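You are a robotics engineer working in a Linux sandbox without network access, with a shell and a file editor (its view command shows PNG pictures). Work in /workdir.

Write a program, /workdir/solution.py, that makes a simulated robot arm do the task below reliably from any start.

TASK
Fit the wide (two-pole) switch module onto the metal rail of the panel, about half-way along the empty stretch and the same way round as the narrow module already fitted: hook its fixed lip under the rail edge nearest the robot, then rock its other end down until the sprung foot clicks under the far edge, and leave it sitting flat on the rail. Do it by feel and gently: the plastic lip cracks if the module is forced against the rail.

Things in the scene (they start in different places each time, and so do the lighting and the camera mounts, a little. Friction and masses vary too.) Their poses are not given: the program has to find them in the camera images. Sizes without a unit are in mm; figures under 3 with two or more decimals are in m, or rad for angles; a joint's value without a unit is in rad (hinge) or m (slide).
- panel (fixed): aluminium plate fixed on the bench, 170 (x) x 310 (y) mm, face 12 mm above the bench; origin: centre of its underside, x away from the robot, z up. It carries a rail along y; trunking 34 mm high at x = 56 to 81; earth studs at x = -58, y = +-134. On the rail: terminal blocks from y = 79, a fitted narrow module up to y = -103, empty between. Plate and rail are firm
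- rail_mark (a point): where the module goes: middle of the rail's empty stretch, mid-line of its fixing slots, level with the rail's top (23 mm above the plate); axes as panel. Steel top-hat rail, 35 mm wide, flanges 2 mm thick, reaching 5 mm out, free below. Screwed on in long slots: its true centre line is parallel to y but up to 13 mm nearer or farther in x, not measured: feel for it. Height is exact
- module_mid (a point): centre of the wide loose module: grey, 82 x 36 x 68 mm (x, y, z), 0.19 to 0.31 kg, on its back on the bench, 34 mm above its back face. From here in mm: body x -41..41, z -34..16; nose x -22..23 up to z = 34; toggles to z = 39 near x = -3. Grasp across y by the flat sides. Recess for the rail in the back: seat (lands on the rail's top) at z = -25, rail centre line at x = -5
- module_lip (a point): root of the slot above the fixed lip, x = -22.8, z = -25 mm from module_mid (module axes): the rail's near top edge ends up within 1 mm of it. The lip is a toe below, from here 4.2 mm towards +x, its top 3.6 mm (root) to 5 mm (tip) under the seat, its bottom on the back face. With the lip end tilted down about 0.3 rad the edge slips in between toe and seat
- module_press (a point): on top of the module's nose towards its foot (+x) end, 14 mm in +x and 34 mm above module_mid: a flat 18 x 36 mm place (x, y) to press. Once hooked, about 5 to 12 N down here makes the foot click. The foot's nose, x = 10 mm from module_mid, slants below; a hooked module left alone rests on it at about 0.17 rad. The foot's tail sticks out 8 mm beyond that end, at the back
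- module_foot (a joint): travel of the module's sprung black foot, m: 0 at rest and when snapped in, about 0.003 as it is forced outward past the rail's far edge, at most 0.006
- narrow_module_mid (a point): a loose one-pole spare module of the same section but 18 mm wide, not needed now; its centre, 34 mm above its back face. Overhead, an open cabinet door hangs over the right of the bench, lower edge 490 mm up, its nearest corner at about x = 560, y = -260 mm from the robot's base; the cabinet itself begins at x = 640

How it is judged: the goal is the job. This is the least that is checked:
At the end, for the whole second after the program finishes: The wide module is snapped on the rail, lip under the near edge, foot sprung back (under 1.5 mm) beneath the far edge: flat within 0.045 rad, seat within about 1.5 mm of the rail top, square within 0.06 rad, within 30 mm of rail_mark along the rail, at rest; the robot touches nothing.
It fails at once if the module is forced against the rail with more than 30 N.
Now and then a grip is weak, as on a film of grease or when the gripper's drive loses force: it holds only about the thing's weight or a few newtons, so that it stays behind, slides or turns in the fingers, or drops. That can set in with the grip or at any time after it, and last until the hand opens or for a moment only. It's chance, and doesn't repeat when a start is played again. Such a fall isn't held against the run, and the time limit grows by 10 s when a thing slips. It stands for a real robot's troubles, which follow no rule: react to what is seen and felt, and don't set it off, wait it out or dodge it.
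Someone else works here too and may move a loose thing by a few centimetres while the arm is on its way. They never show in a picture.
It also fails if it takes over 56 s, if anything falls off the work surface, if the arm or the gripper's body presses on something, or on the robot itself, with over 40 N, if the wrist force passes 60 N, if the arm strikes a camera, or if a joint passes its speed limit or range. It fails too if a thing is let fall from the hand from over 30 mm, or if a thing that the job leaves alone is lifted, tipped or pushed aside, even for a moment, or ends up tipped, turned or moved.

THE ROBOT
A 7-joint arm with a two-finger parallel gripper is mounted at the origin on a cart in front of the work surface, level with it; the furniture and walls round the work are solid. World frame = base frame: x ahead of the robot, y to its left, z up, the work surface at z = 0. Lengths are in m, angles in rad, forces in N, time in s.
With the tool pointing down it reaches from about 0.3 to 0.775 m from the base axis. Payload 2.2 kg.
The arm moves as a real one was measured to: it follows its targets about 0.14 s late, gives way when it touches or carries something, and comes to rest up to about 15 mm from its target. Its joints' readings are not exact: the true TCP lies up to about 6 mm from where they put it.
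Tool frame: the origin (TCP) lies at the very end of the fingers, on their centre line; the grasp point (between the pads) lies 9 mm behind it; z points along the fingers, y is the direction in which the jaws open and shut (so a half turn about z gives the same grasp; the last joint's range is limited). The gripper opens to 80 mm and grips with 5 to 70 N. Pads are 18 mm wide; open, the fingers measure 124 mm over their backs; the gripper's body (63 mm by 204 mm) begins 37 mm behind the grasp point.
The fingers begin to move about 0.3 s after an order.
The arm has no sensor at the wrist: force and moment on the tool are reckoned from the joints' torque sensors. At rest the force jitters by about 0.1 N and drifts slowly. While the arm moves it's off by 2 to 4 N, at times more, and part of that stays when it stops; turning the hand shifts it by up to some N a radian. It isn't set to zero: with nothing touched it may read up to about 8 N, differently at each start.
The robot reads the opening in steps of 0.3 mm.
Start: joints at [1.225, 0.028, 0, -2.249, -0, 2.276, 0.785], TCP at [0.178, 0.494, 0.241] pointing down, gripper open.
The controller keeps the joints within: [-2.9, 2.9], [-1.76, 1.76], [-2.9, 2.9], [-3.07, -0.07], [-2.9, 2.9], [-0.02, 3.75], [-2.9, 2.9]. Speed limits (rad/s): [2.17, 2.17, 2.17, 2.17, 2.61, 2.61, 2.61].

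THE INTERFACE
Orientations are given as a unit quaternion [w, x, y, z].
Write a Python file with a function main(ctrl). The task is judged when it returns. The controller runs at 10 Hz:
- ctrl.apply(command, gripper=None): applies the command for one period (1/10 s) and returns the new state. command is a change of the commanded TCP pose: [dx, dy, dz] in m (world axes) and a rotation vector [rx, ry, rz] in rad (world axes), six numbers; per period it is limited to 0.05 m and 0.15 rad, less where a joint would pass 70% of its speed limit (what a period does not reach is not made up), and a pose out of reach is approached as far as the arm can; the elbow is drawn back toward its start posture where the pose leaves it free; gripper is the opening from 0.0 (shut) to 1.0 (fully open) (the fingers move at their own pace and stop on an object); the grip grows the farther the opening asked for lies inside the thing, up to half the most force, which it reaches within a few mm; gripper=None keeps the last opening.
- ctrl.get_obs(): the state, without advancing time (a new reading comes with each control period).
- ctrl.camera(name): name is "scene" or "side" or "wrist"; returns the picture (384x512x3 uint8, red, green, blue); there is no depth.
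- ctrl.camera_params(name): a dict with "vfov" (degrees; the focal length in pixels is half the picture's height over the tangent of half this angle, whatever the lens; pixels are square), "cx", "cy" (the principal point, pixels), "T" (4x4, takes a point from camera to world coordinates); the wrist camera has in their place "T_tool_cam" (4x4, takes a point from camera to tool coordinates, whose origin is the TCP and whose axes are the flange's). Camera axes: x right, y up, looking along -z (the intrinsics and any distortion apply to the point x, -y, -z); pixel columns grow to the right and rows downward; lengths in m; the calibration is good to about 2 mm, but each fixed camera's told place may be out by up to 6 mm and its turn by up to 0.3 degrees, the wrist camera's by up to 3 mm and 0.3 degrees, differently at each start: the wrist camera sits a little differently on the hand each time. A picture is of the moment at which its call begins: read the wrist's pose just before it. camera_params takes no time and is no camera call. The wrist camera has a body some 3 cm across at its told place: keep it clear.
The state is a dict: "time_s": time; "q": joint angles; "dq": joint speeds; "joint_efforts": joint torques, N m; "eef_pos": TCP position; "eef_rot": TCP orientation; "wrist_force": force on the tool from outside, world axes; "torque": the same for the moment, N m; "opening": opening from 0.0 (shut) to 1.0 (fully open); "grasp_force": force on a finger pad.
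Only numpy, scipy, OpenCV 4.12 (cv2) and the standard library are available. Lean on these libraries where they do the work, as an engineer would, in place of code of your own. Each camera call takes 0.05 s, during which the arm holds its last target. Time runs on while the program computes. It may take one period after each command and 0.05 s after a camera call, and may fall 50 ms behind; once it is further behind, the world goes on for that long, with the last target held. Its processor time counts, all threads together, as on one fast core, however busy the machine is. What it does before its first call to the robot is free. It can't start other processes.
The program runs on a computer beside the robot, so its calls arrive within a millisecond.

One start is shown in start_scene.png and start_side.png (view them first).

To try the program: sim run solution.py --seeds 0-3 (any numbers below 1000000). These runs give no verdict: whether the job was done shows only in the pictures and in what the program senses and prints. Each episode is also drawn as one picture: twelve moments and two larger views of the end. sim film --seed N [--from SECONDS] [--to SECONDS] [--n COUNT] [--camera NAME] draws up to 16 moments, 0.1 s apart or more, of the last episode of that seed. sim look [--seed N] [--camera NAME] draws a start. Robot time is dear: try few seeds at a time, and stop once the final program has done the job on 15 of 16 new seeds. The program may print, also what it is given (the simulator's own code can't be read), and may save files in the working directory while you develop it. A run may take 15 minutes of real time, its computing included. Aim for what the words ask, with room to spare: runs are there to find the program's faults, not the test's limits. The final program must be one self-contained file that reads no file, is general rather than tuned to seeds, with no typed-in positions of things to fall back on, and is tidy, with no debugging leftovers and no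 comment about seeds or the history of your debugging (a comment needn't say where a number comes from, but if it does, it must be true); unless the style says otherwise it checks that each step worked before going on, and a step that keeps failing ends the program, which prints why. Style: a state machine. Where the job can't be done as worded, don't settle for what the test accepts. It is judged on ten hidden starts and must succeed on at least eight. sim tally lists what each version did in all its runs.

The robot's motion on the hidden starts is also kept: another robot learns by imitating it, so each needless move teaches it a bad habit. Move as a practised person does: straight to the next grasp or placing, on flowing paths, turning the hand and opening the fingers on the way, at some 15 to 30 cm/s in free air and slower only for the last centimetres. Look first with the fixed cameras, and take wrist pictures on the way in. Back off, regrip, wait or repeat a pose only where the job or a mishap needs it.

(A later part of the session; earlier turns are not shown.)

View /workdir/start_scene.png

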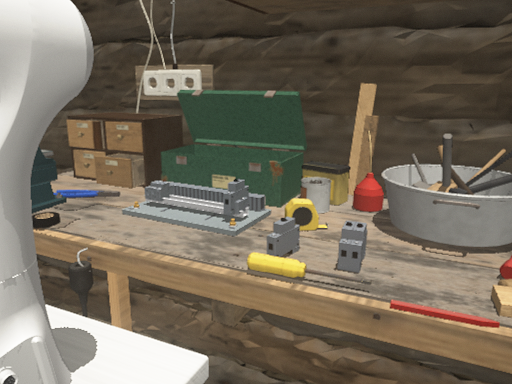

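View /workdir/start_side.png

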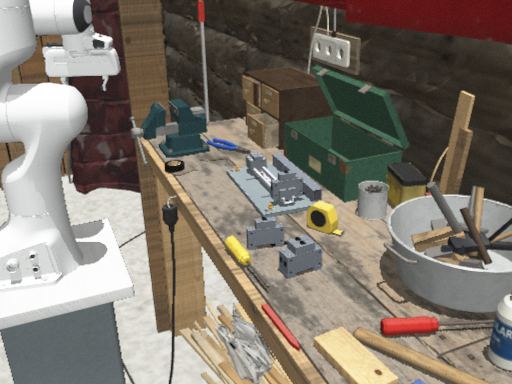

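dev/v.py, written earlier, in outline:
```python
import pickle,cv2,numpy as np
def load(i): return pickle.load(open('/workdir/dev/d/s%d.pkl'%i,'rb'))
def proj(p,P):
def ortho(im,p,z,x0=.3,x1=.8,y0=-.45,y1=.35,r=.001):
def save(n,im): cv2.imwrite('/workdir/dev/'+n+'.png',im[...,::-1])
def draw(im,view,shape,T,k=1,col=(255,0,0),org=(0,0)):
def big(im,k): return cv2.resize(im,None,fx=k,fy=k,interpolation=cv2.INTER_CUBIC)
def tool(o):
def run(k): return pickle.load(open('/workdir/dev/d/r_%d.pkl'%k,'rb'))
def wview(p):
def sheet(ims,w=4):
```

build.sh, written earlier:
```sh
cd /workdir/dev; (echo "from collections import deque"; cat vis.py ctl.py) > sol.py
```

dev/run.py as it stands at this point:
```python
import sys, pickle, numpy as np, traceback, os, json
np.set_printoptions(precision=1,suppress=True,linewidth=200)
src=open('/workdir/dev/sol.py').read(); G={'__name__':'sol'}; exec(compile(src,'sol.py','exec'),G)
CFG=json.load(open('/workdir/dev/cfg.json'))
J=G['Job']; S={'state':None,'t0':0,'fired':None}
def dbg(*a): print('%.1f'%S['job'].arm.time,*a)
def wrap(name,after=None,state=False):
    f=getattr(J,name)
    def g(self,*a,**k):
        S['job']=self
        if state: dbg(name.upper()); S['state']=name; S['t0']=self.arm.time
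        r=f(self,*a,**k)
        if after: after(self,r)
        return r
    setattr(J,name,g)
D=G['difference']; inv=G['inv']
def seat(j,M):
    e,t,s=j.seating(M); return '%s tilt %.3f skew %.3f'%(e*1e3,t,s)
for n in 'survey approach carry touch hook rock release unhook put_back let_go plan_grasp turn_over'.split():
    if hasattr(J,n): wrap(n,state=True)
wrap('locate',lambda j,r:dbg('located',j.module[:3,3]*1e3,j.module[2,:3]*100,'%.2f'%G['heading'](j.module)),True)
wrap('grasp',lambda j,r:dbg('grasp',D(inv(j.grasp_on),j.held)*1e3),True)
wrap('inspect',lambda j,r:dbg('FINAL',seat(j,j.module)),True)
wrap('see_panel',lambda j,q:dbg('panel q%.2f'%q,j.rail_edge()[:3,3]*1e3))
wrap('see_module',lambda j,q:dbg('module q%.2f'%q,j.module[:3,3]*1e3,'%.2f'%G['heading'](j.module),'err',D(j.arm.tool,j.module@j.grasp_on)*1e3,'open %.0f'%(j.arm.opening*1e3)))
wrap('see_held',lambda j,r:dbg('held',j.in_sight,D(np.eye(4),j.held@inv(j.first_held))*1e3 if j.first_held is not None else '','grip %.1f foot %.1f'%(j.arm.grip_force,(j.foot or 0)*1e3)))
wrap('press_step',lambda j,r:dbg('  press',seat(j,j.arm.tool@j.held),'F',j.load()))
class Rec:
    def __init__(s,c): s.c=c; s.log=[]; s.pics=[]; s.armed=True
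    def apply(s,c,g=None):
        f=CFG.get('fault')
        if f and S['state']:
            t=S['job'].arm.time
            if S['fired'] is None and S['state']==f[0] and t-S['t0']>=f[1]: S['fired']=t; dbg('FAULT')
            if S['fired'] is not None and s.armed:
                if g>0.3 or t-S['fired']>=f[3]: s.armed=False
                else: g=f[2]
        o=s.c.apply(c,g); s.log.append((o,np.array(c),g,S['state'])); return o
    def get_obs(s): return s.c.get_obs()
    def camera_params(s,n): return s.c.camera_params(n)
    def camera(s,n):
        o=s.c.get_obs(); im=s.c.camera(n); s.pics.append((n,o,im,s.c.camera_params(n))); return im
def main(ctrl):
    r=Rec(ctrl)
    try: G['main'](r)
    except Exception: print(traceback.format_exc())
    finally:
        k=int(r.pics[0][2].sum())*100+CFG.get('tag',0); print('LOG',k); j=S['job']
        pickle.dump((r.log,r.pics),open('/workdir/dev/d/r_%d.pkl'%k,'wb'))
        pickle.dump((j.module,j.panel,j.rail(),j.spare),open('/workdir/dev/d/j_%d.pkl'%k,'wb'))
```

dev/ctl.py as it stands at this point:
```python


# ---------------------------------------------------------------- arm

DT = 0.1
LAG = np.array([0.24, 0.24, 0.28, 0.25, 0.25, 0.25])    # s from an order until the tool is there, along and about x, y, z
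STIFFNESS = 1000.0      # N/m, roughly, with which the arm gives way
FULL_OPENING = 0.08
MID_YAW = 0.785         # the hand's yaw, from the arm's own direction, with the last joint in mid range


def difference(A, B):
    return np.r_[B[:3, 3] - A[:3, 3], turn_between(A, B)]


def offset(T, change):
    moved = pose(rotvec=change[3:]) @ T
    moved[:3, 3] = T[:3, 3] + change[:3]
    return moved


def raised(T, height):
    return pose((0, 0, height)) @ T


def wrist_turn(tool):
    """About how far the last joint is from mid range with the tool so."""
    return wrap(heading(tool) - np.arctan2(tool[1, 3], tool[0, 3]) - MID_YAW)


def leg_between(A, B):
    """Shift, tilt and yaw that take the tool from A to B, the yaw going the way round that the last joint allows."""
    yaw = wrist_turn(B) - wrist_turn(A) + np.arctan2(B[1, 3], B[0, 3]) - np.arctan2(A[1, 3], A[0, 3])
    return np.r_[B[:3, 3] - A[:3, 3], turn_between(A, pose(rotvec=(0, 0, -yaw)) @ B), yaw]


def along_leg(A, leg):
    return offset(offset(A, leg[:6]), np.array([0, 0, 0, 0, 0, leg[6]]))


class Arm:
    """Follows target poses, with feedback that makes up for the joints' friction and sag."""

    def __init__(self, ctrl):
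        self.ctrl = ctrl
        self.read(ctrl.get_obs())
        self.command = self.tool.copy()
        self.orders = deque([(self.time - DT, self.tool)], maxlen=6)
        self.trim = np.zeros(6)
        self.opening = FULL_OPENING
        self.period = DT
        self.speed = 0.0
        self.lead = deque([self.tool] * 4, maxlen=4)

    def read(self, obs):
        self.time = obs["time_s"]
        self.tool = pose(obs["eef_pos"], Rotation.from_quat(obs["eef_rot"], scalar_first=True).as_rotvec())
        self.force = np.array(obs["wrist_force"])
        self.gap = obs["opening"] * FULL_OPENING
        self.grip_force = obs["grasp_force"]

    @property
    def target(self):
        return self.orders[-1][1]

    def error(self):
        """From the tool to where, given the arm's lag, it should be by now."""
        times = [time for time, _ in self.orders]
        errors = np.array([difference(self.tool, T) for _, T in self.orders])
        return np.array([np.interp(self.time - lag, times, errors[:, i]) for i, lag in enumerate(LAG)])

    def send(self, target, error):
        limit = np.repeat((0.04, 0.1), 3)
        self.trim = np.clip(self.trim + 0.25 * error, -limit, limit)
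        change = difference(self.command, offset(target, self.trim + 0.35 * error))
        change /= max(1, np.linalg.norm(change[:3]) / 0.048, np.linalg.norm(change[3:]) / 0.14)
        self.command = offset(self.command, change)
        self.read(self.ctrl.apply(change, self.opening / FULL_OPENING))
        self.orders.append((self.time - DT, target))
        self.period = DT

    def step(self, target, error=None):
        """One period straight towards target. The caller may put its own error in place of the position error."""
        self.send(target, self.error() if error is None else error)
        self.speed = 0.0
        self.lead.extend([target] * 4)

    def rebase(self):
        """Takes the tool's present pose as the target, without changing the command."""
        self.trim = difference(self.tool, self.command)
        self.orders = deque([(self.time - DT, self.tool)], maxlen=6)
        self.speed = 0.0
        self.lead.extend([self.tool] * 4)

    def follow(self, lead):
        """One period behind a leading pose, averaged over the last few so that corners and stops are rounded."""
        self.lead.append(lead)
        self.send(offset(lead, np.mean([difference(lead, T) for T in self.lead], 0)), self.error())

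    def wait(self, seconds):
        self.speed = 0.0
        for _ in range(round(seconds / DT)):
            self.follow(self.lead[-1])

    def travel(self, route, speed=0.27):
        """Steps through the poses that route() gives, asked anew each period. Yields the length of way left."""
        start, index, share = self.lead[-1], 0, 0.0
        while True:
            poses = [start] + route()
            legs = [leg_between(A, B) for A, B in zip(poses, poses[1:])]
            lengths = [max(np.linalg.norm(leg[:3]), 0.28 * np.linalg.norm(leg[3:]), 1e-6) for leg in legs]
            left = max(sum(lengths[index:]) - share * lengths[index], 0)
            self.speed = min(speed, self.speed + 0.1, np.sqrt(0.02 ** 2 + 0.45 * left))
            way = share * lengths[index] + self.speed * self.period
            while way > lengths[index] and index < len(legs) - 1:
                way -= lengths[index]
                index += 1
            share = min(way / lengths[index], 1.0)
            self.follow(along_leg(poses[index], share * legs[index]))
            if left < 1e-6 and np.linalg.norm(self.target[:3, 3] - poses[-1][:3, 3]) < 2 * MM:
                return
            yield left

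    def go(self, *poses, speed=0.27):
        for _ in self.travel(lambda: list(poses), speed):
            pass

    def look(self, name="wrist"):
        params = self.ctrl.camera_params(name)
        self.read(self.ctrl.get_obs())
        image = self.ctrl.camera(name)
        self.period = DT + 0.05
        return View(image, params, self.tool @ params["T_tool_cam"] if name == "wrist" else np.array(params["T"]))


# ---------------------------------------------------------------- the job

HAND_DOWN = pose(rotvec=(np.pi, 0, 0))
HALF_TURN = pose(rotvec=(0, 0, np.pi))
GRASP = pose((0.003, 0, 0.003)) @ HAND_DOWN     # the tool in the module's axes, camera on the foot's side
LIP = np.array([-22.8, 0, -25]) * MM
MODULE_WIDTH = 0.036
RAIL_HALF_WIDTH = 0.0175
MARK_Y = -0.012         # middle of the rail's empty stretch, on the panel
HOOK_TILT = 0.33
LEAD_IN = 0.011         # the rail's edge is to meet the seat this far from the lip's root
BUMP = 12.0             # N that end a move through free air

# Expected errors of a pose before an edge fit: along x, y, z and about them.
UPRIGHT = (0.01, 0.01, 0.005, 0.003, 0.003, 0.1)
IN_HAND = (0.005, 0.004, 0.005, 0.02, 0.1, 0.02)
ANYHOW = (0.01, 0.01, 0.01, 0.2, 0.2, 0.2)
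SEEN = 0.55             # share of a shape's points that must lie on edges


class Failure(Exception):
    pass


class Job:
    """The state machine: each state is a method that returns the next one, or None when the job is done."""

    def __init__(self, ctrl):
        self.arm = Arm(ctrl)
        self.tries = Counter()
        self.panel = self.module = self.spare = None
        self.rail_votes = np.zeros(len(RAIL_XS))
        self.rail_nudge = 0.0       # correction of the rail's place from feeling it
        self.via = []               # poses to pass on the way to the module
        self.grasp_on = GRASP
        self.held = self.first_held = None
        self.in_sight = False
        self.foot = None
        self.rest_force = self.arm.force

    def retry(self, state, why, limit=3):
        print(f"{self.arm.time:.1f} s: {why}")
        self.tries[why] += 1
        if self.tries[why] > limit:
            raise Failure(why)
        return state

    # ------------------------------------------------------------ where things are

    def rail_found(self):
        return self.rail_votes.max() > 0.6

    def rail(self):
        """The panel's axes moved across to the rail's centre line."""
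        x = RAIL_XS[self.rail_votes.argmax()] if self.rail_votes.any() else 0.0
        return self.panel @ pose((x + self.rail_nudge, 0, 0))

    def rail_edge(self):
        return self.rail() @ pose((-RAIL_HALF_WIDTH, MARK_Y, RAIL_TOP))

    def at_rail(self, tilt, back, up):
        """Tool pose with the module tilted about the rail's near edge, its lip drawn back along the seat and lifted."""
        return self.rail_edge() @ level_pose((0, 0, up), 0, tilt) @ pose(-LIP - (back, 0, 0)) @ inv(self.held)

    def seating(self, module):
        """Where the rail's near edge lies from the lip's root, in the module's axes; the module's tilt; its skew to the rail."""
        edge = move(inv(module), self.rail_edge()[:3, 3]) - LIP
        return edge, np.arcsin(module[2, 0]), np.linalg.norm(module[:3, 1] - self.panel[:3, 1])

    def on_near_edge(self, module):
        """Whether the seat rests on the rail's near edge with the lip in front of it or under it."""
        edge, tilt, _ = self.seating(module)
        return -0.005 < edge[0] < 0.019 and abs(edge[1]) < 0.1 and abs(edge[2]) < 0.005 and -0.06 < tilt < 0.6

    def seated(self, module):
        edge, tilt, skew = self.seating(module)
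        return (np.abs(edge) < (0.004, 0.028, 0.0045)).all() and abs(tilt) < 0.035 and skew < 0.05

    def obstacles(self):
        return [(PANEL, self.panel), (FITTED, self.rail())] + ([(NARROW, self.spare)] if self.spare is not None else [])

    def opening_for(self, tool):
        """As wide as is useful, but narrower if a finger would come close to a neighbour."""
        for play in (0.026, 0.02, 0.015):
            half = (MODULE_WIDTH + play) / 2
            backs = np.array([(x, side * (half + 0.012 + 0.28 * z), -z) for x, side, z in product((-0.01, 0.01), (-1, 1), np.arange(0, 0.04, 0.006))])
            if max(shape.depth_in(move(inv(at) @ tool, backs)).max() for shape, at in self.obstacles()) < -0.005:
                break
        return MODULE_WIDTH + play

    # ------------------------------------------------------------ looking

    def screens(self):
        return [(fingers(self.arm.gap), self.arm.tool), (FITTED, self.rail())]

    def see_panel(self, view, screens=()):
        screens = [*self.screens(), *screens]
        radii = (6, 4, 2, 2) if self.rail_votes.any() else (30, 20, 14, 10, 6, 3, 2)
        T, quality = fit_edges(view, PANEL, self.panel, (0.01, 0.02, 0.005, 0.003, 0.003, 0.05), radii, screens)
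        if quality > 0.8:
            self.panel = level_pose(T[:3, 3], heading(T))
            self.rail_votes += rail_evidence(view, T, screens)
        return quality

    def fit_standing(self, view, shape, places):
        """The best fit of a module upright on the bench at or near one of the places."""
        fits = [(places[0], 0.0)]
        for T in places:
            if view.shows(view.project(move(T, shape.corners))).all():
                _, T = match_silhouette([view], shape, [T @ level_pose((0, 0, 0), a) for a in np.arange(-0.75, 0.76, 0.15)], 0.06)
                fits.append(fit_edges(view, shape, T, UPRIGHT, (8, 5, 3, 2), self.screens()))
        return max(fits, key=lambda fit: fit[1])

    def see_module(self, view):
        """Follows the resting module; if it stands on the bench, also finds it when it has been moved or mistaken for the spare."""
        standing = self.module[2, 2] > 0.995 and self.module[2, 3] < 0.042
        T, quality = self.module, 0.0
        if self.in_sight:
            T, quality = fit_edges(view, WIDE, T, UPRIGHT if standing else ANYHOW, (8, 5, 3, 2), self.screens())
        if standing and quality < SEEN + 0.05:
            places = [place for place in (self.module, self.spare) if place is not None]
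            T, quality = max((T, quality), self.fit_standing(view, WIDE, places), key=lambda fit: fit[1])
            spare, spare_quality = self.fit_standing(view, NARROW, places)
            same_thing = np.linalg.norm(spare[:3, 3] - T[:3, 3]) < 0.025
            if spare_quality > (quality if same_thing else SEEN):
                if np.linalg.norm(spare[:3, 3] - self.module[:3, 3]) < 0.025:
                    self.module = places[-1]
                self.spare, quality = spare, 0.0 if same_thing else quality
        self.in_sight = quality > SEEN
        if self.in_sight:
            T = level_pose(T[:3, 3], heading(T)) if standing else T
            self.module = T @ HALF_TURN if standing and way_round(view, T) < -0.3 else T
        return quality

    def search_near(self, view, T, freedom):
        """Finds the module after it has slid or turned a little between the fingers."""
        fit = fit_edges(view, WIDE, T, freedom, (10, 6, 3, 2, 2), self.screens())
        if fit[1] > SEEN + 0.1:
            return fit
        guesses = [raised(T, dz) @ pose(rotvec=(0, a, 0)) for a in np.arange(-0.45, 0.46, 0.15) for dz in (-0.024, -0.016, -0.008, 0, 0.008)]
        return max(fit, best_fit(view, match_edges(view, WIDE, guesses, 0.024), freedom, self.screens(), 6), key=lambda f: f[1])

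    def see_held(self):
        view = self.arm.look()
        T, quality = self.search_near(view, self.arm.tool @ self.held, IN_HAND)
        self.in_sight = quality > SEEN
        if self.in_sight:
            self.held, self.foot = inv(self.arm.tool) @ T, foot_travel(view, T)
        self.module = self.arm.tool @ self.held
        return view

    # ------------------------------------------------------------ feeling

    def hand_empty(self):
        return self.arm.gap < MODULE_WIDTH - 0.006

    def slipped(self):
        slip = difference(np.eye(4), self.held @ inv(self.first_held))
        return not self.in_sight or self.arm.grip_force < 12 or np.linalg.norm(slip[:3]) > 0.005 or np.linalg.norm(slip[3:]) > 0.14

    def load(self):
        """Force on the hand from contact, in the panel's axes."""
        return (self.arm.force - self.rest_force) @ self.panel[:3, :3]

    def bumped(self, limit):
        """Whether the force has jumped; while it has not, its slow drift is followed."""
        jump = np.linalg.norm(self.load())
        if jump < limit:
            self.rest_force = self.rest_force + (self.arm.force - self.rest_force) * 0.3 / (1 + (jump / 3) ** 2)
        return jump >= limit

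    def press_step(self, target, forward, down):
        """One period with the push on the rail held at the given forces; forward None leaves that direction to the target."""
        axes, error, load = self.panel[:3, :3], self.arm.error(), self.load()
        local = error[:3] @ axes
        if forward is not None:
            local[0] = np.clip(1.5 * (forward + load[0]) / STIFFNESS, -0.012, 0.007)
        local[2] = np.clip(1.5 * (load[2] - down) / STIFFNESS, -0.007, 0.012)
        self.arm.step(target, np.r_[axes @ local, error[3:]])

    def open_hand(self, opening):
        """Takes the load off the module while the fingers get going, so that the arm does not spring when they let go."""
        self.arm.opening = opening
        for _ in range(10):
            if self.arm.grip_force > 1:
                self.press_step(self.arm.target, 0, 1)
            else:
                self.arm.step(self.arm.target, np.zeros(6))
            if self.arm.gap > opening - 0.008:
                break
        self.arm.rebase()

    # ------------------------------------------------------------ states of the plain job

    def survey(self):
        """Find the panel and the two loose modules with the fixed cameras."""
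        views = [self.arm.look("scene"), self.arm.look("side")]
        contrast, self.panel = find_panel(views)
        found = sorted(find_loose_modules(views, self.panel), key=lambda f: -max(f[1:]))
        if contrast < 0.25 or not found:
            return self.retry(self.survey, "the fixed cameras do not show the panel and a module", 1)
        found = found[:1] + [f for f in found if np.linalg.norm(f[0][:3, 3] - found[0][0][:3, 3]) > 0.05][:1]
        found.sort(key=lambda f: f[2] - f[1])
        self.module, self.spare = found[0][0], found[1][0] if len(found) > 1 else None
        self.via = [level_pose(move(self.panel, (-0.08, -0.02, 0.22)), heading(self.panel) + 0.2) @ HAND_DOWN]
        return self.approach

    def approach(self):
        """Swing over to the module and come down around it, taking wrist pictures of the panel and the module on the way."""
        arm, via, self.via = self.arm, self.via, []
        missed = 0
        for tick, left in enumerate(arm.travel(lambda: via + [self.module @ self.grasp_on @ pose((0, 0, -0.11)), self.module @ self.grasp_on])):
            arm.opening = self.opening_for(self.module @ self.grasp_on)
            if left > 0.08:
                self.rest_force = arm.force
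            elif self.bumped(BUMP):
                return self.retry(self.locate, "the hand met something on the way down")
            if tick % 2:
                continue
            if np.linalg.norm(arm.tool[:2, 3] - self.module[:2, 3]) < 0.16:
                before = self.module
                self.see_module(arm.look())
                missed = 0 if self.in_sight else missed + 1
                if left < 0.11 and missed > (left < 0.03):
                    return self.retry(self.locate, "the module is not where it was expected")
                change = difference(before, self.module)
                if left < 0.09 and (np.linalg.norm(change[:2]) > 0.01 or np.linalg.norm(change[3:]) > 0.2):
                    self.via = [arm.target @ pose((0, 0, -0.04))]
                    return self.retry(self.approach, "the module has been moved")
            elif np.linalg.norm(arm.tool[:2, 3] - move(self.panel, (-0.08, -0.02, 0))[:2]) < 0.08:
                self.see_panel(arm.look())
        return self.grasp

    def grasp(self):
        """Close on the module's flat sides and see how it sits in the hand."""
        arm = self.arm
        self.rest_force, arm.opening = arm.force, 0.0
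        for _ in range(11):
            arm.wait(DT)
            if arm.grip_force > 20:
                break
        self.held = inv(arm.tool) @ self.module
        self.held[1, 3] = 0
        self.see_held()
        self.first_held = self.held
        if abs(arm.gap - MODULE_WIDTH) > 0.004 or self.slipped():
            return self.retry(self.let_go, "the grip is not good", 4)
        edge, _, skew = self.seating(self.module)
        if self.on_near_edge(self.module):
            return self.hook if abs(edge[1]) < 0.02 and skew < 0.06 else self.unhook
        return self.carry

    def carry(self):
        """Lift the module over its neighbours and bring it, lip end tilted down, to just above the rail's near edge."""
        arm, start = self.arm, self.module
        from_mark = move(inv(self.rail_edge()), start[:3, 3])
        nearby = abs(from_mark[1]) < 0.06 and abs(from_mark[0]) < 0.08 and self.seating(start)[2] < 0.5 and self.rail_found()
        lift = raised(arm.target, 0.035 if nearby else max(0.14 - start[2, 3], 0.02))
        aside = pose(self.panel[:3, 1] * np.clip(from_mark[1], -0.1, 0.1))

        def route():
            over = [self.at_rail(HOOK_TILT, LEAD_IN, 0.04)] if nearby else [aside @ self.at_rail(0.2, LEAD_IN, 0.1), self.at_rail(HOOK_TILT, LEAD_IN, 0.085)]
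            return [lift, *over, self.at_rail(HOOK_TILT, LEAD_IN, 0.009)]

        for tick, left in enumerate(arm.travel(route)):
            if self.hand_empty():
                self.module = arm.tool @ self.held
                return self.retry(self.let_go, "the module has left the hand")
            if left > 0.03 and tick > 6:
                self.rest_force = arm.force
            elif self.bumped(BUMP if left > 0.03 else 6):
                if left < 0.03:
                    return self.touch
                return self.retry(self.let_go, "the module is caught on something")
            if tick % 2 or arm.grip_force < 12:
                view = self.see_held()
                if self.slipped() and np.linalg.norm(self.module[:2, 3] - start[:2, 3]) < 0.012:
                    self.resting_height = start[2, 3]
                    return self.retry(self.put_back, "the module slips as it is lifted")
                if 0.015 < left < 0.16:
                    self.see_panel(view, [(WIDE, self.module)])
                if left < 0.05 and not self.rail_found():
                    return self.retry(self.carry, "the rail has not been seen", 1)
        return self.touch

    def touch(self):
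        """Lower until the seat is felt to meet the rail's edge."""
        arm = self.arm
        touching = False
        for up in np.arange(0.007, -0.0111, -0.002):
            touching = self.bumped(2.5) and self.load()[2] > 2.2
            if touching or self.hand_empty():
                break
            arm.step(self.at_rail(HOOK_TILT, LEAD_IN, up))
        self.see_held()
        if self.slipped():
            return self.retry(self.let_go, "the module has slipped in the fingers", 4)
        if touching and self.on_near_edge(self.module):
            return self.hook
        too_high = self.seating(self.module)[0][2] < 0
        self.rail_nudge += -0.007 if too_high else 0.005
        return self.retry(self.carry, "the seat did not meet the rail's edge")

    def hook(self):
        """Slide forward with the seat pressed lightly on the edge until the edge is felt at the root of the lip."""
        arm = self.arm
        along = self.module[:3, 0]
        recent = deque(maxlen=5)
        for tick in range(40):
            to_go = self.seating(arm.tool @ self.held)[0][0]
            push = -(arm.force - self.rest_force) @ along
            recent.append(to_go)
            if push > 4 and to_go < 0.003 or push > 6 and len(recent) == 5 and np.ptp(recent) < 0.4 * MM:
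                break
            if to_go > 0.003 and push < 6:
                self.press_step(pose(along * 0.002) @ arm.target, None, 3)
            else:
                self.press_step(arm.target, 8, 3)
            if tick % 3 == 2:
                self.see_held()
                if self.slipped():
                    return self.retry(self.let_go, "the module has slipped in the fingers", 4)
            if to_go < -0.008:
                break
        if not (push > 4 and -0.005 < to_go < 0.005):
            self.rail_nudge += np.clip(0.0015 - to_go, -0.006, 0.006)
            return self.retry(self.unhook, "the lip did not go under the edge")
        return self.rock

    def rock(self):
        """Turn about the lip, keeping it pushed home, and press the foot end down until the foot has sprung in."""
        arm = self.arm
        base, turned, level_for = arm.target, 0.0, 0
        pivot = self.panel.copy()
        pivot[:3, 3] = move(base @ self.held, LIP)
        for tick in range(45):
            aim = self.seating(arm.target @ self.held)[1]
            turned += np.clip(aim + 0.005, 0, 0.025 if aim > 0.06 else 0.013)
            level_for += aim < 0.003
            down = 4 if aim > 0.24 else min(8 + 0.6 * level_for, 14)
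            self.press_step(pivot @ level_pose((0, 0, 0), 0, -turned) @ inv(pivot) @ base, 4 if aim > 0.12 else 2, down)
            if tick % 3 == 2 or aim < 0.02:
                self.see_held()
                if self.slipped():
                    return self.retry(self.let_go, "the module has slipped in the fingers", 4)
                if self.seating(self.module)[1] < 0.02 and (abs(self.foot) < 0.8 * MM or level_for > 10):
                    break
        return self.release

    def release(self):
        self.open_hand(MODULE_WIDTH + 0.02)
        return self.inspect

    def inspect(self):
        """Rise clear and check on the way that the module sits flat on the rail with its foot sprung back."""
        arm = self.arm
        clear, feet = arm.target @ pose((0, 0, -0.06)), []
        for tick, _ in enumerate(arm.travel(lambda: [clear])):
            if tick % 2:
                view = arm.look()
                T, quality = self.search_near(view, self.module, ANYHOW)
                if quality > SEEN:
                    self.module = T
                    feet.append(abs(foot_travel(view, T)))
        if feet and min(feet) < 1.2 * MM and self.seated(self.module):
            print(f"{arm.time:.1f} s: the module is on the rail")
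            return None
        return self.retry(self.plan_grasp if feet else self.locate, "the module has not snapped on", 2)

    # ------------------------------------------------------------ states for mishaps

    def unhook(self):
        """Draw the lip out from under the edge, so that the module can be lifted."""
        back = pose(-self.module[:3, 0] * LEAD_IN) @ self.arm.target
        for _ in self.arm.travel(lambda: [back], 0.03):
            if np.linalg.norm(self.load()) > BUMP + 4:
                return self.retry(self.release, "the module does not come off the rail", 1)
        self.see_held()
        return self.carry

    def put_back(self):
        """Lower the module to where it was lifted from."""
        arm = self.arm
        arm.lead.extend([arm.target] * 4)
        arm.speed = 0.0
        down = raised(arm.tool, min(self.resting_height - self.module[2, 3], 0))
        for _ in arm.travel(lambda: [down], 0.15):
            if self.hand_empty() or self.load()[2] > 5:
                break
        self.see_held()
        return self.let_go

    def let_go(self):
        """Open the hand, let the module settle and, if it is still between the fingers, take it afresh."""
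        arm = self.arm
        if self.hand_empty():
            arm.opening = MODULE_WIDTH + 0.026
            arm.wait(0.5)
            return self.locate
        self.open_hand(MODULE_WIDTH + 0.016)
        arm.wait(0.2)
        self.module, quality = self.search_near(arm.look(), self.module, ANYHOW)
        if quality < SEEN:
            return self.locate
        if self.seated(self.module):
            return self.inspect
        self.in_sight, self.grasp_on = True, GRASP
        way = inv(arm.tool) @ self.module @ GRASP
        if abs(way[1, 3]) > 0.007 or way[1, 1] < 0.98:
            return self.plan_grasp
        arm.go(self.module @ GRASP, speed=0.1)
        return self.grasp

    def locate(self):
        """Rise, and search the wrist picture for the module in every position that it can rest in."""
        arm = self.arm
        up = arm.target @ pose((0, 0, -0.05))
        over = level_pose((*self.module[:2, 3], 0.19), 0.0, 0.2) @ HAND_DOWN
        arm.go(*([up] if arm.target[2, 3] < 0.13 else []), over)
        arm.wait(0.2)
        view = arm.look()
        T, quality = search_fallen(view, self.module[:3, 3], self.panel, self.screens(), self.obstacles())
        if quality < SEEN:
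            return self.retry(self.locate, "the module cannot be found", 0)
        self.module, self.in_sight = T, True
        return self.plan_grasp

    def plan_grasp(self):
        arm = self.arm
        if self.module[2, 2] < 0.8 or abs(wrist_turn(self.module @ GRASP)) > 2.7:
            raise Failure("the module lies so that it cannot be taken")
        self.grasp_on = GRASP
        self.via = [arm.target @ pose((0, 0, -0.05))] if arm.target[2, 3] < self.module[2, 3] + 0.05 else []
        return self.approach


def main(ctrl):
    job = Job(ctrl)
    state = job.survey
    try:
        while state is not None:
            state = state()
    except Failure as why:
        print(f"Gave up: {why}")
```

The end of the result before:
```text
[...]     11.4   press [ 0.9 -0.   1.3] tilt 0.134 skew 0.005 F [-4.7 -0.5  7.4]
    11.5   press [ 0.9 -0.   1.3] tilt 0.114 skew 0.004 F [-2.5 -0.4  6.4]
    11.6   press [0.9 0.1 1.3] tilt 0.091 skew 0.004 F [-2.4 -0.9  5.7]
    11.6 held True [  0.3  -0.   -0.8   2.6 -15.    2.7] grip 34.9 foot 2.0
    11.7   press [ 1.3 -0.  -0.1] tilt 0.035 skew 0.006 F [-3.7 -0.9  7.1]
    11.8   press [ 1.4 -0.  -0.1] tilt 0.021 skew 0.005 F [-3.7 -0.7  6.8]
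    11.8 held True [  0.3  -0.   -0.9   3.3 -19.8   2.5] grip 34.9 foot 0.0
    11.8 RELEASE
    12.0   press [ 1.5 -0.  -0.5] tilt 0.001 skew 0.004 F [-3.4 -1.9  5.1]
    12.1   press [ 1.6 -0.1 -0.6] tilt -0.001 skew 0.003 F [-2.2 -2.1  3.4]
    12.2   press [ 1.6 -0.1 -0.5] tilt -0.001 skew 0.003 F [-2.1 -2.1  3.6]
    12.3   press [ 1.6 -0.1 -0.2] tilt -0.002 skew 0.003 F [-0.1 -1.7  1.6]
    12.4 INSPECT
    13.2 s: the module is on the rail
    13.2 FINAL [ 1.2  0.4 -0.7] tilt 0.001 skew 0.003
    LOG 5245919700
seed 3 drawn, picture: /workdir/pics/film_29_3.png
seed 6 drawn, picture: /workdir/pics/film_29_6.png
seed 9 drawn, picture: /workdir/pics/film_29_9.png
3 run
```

```bash
cd /workdir/dev; python3 - <<'E'
from v import *
import json
json.dump({str(int(load(i)['scene'].sum())):i for i in range(14)},open('seeds.json','w'))
s=open('run.py').read()
s=s.replace("f=CFG.get('fault')","f=CFG.get('fault',{}).get(str(SEEDS.get(str(int(s.pics[0][2].sum())))))")
s=s.replace("J=G['Job']","SEEDS=json.load(open('/workdir/dev/seeds.json'))\nJ=G['Job']")
open('run.py','w').write(s)
json.dump({'tag':1,'fault':{str(s):['carry',t,.48,.25] for s,t in zip((0,1,2,4,5,7),(.6,.9,1.3,1.4,2.0,.4))}},open('cfg.json','w'))
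E
sed -i 's/self.press_step(arm.target, 8, 3)/self.press_step(arm.target, 7, 3)/' ctl.py; sh build.sh; cd ..; sim run dev/run.py --seeds 0,1,2,4,5,7 > dev/o.txt; grep -E "^seed|peaks" dev/o.txt; awk '/FAULT/,/LOG/' dev/o.txt | cut -c1-150; cd dev;  python3 - <<'E'
from v import *
import re
save('a',sheet([run(int(k))[1][-1][2] for k in re.findall(r'LOG (\d+)',open('o.txt').read())],3))
E
```

View /workdir/dev/a.png

```text
seed 0: ran (10.01 s, 0.36 s of it while the program computed)
  peaks (forces smoothed over 0.04 s; joint_speed as a share of its limit): {'wrist_N': 4.89, 'joint_speed': 0.31}
seed 1: ran (9.93 s, 0.33 s of it while the program computed)
  peaks (forces smoothed over 0.04 s; joint_speed as a share of its limit): {'wrist_N': 4.83, 'joint_speed': 0.31}
seed 2: ran (11.25 s, 0.4 s of it while the program computed)
  peaks (forces smoothed over 0.04 s; joint_speed as a share of its limit): {'wrist_N': 4.36, 'joint_speed': 0.44}; upsets: ['module was moved 19 mm at 3.7 s']
seed 4: ran (10.27 s, 0.38 s of it while the program computed)
  peaks (forces smoothed over 0.04 s; joint_speed as a share of its limit): {'wrist_N': 4.93, 'joint_speed': 0.43}
seed 5: ran (11.42 s, 0.38 s of it while the program computed)
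  peaks (forces smoothed over 0.04 s; joint_speed as a share of its limit): {'wrist_N': 6.59, 'joint_speed': 0.38}
seed 7: ran (9.52 s, 0.32 s of it while the program computed)
  peaks (forces smoothed over 0.04 s; joint_speed as a share of its limit): {'wrist_N': 5.87, 'joint_speed': 0.33}
seed 0 drawn, picture: /workdir/pics/film_35_0.png
seed 1 drawn, picture: /workdir/pics/film_35_1.png
seed 2 drawn, picture: /workdir/pics/film_35_2.png
seed 4 drawn, picture: /workdir/pics/film_35_4.png
seed 5 drawn, picture: /workdir/pics/film_35_5.png
seed 7 drawn, picture: /workdir/pics/film_35_7.png
    6.2 FAULT
    6.3 held True [ 0.1  0.1 -0.1  0.6  2.1 -2.3] grip 34.9 foot -0.2
    6.5 held True [  0.2   0.8   5.1 -19.5   3.4  -1. ] grip 0.0 foot 0.0
    6.7 held False [  0.2   0.8   5.1 -19.5   3.4  -1. ] grip 0.0 foot 0.0
    7.0 s: the module has left the hand
    7.0 LET_GO
    7.5 LOCATE
    8.7 s: the module cannot be found
    Gave up: the module cannot be found
    LOG 8059717501
    6.1 FAULT
    6.3 held True [ 0.2 -0.1 -0.2  0.7 -1.7  2.5] grip 34.9 foot 0.0
    6.5 held True [-1.  -0.3  6.6  1.3 -4.8  1.5] grip 0.0 foot 0.0
    6.6 held False [-1.  -0.3  6.6  1.3 -4.8  1.5] grip 0.0 foot 0.0
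    6.9 s: the module has left the hand
    6.9 LET_GO
    7.4 LOCATE
    8.6 s: the module cannot be found
    Gave up: the module cannot be found
    LOG 6240605001
    7.5 FAULT
    7.5 held True [ 0.1 -0.1 -0.2 -1.1 -5.2  2.9] grip 34.9 foot 0.2
    7.8 held True [-0.8  0.4  5.1 -4.  -7.2  7.6] grip 0.0 foot 0.0
    8.0 held False [-0.8  0.4  5.1 -4.  -7.2  7.6] grip 0.0 foot 0.0
    8.2 s: the module has left the hand
    8.2 LET_GO
    8.7 LOCATE
    9.9 s: the module cannot be found
    Gave up: the module cannot be found
    LOG 7485087501
    6.5 FAULT
    6.5 held True [ 0.1  0.1 -0.2 10.8  0.7  1.4] grip 35.0 foot 0.0
    6.8 held True [-2.   0.6  8.9 16.6 -0.1  2.1] grip 0.0 foot 0.0
    6.8 panel q0.96 [570.7 179.9  30.3]
    7.0 held False [-2.   0.6  8.9 16.6 -0.1  2.1] grip 0.0 foot 0.0
    7.0 panel q0.94 [571.2 179.5  30.1]
    7.2 s: the module has left the hand
    7.2 LET_GO
    7.7 LOCATE
    8.9 s: the module cannot be found
    Gave up: the module cannot be found
    LOG 6521792601
    7.6 FAULT
    7.8 held True [ 0.2  0.  -0.2 10.1  3.9  1.4] grip 35.0 foot 0.0
    7.8 panel q0.94 [553.4 207.4  31. ]
    8.0 held True [-2.4 -0.4  8.3 32.3 -3.1  6.8] grip 0.0 foot 0.0
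    8.0 panel q0.93 [553.5 207.4  31.1]
    8.1 held False [-2.4 -0.4  8.3 32.3 -3.1  6.8] grip 0.0 foot 0.0
    8.1 panel q0.92 [553.6 207.4  31.3]
    8.4 s: the module has left the hand
    8.4 LET_GO
    8.9 LOCATE
    10.1 s: the module cannot be found
    Gave up: the module cannot be found
    LOG 5320919901
    5.5 FAULT
    5.6 held True [ 0.   0.   0.  -0.5  1.  -0.6] grip 34.9 foot 0.0
    5.9 held True [-0.2  0.5  6.6 -3.4  2.2  1.6] grip 0.0 foot 0.0
    5.9 s: the module slips as it is lifted
    5.9 PUT_BACK
    6.2 held False [-0.2  0.5  6.6 -3.4  2.2  1.6] grip 0.0 foot 0.0
    6.2 LET_GO
    6.9 LOCATE
    8.2 s: the module cannot be found
    Gave up: the module cannot be found
    LOG 5734956901
```

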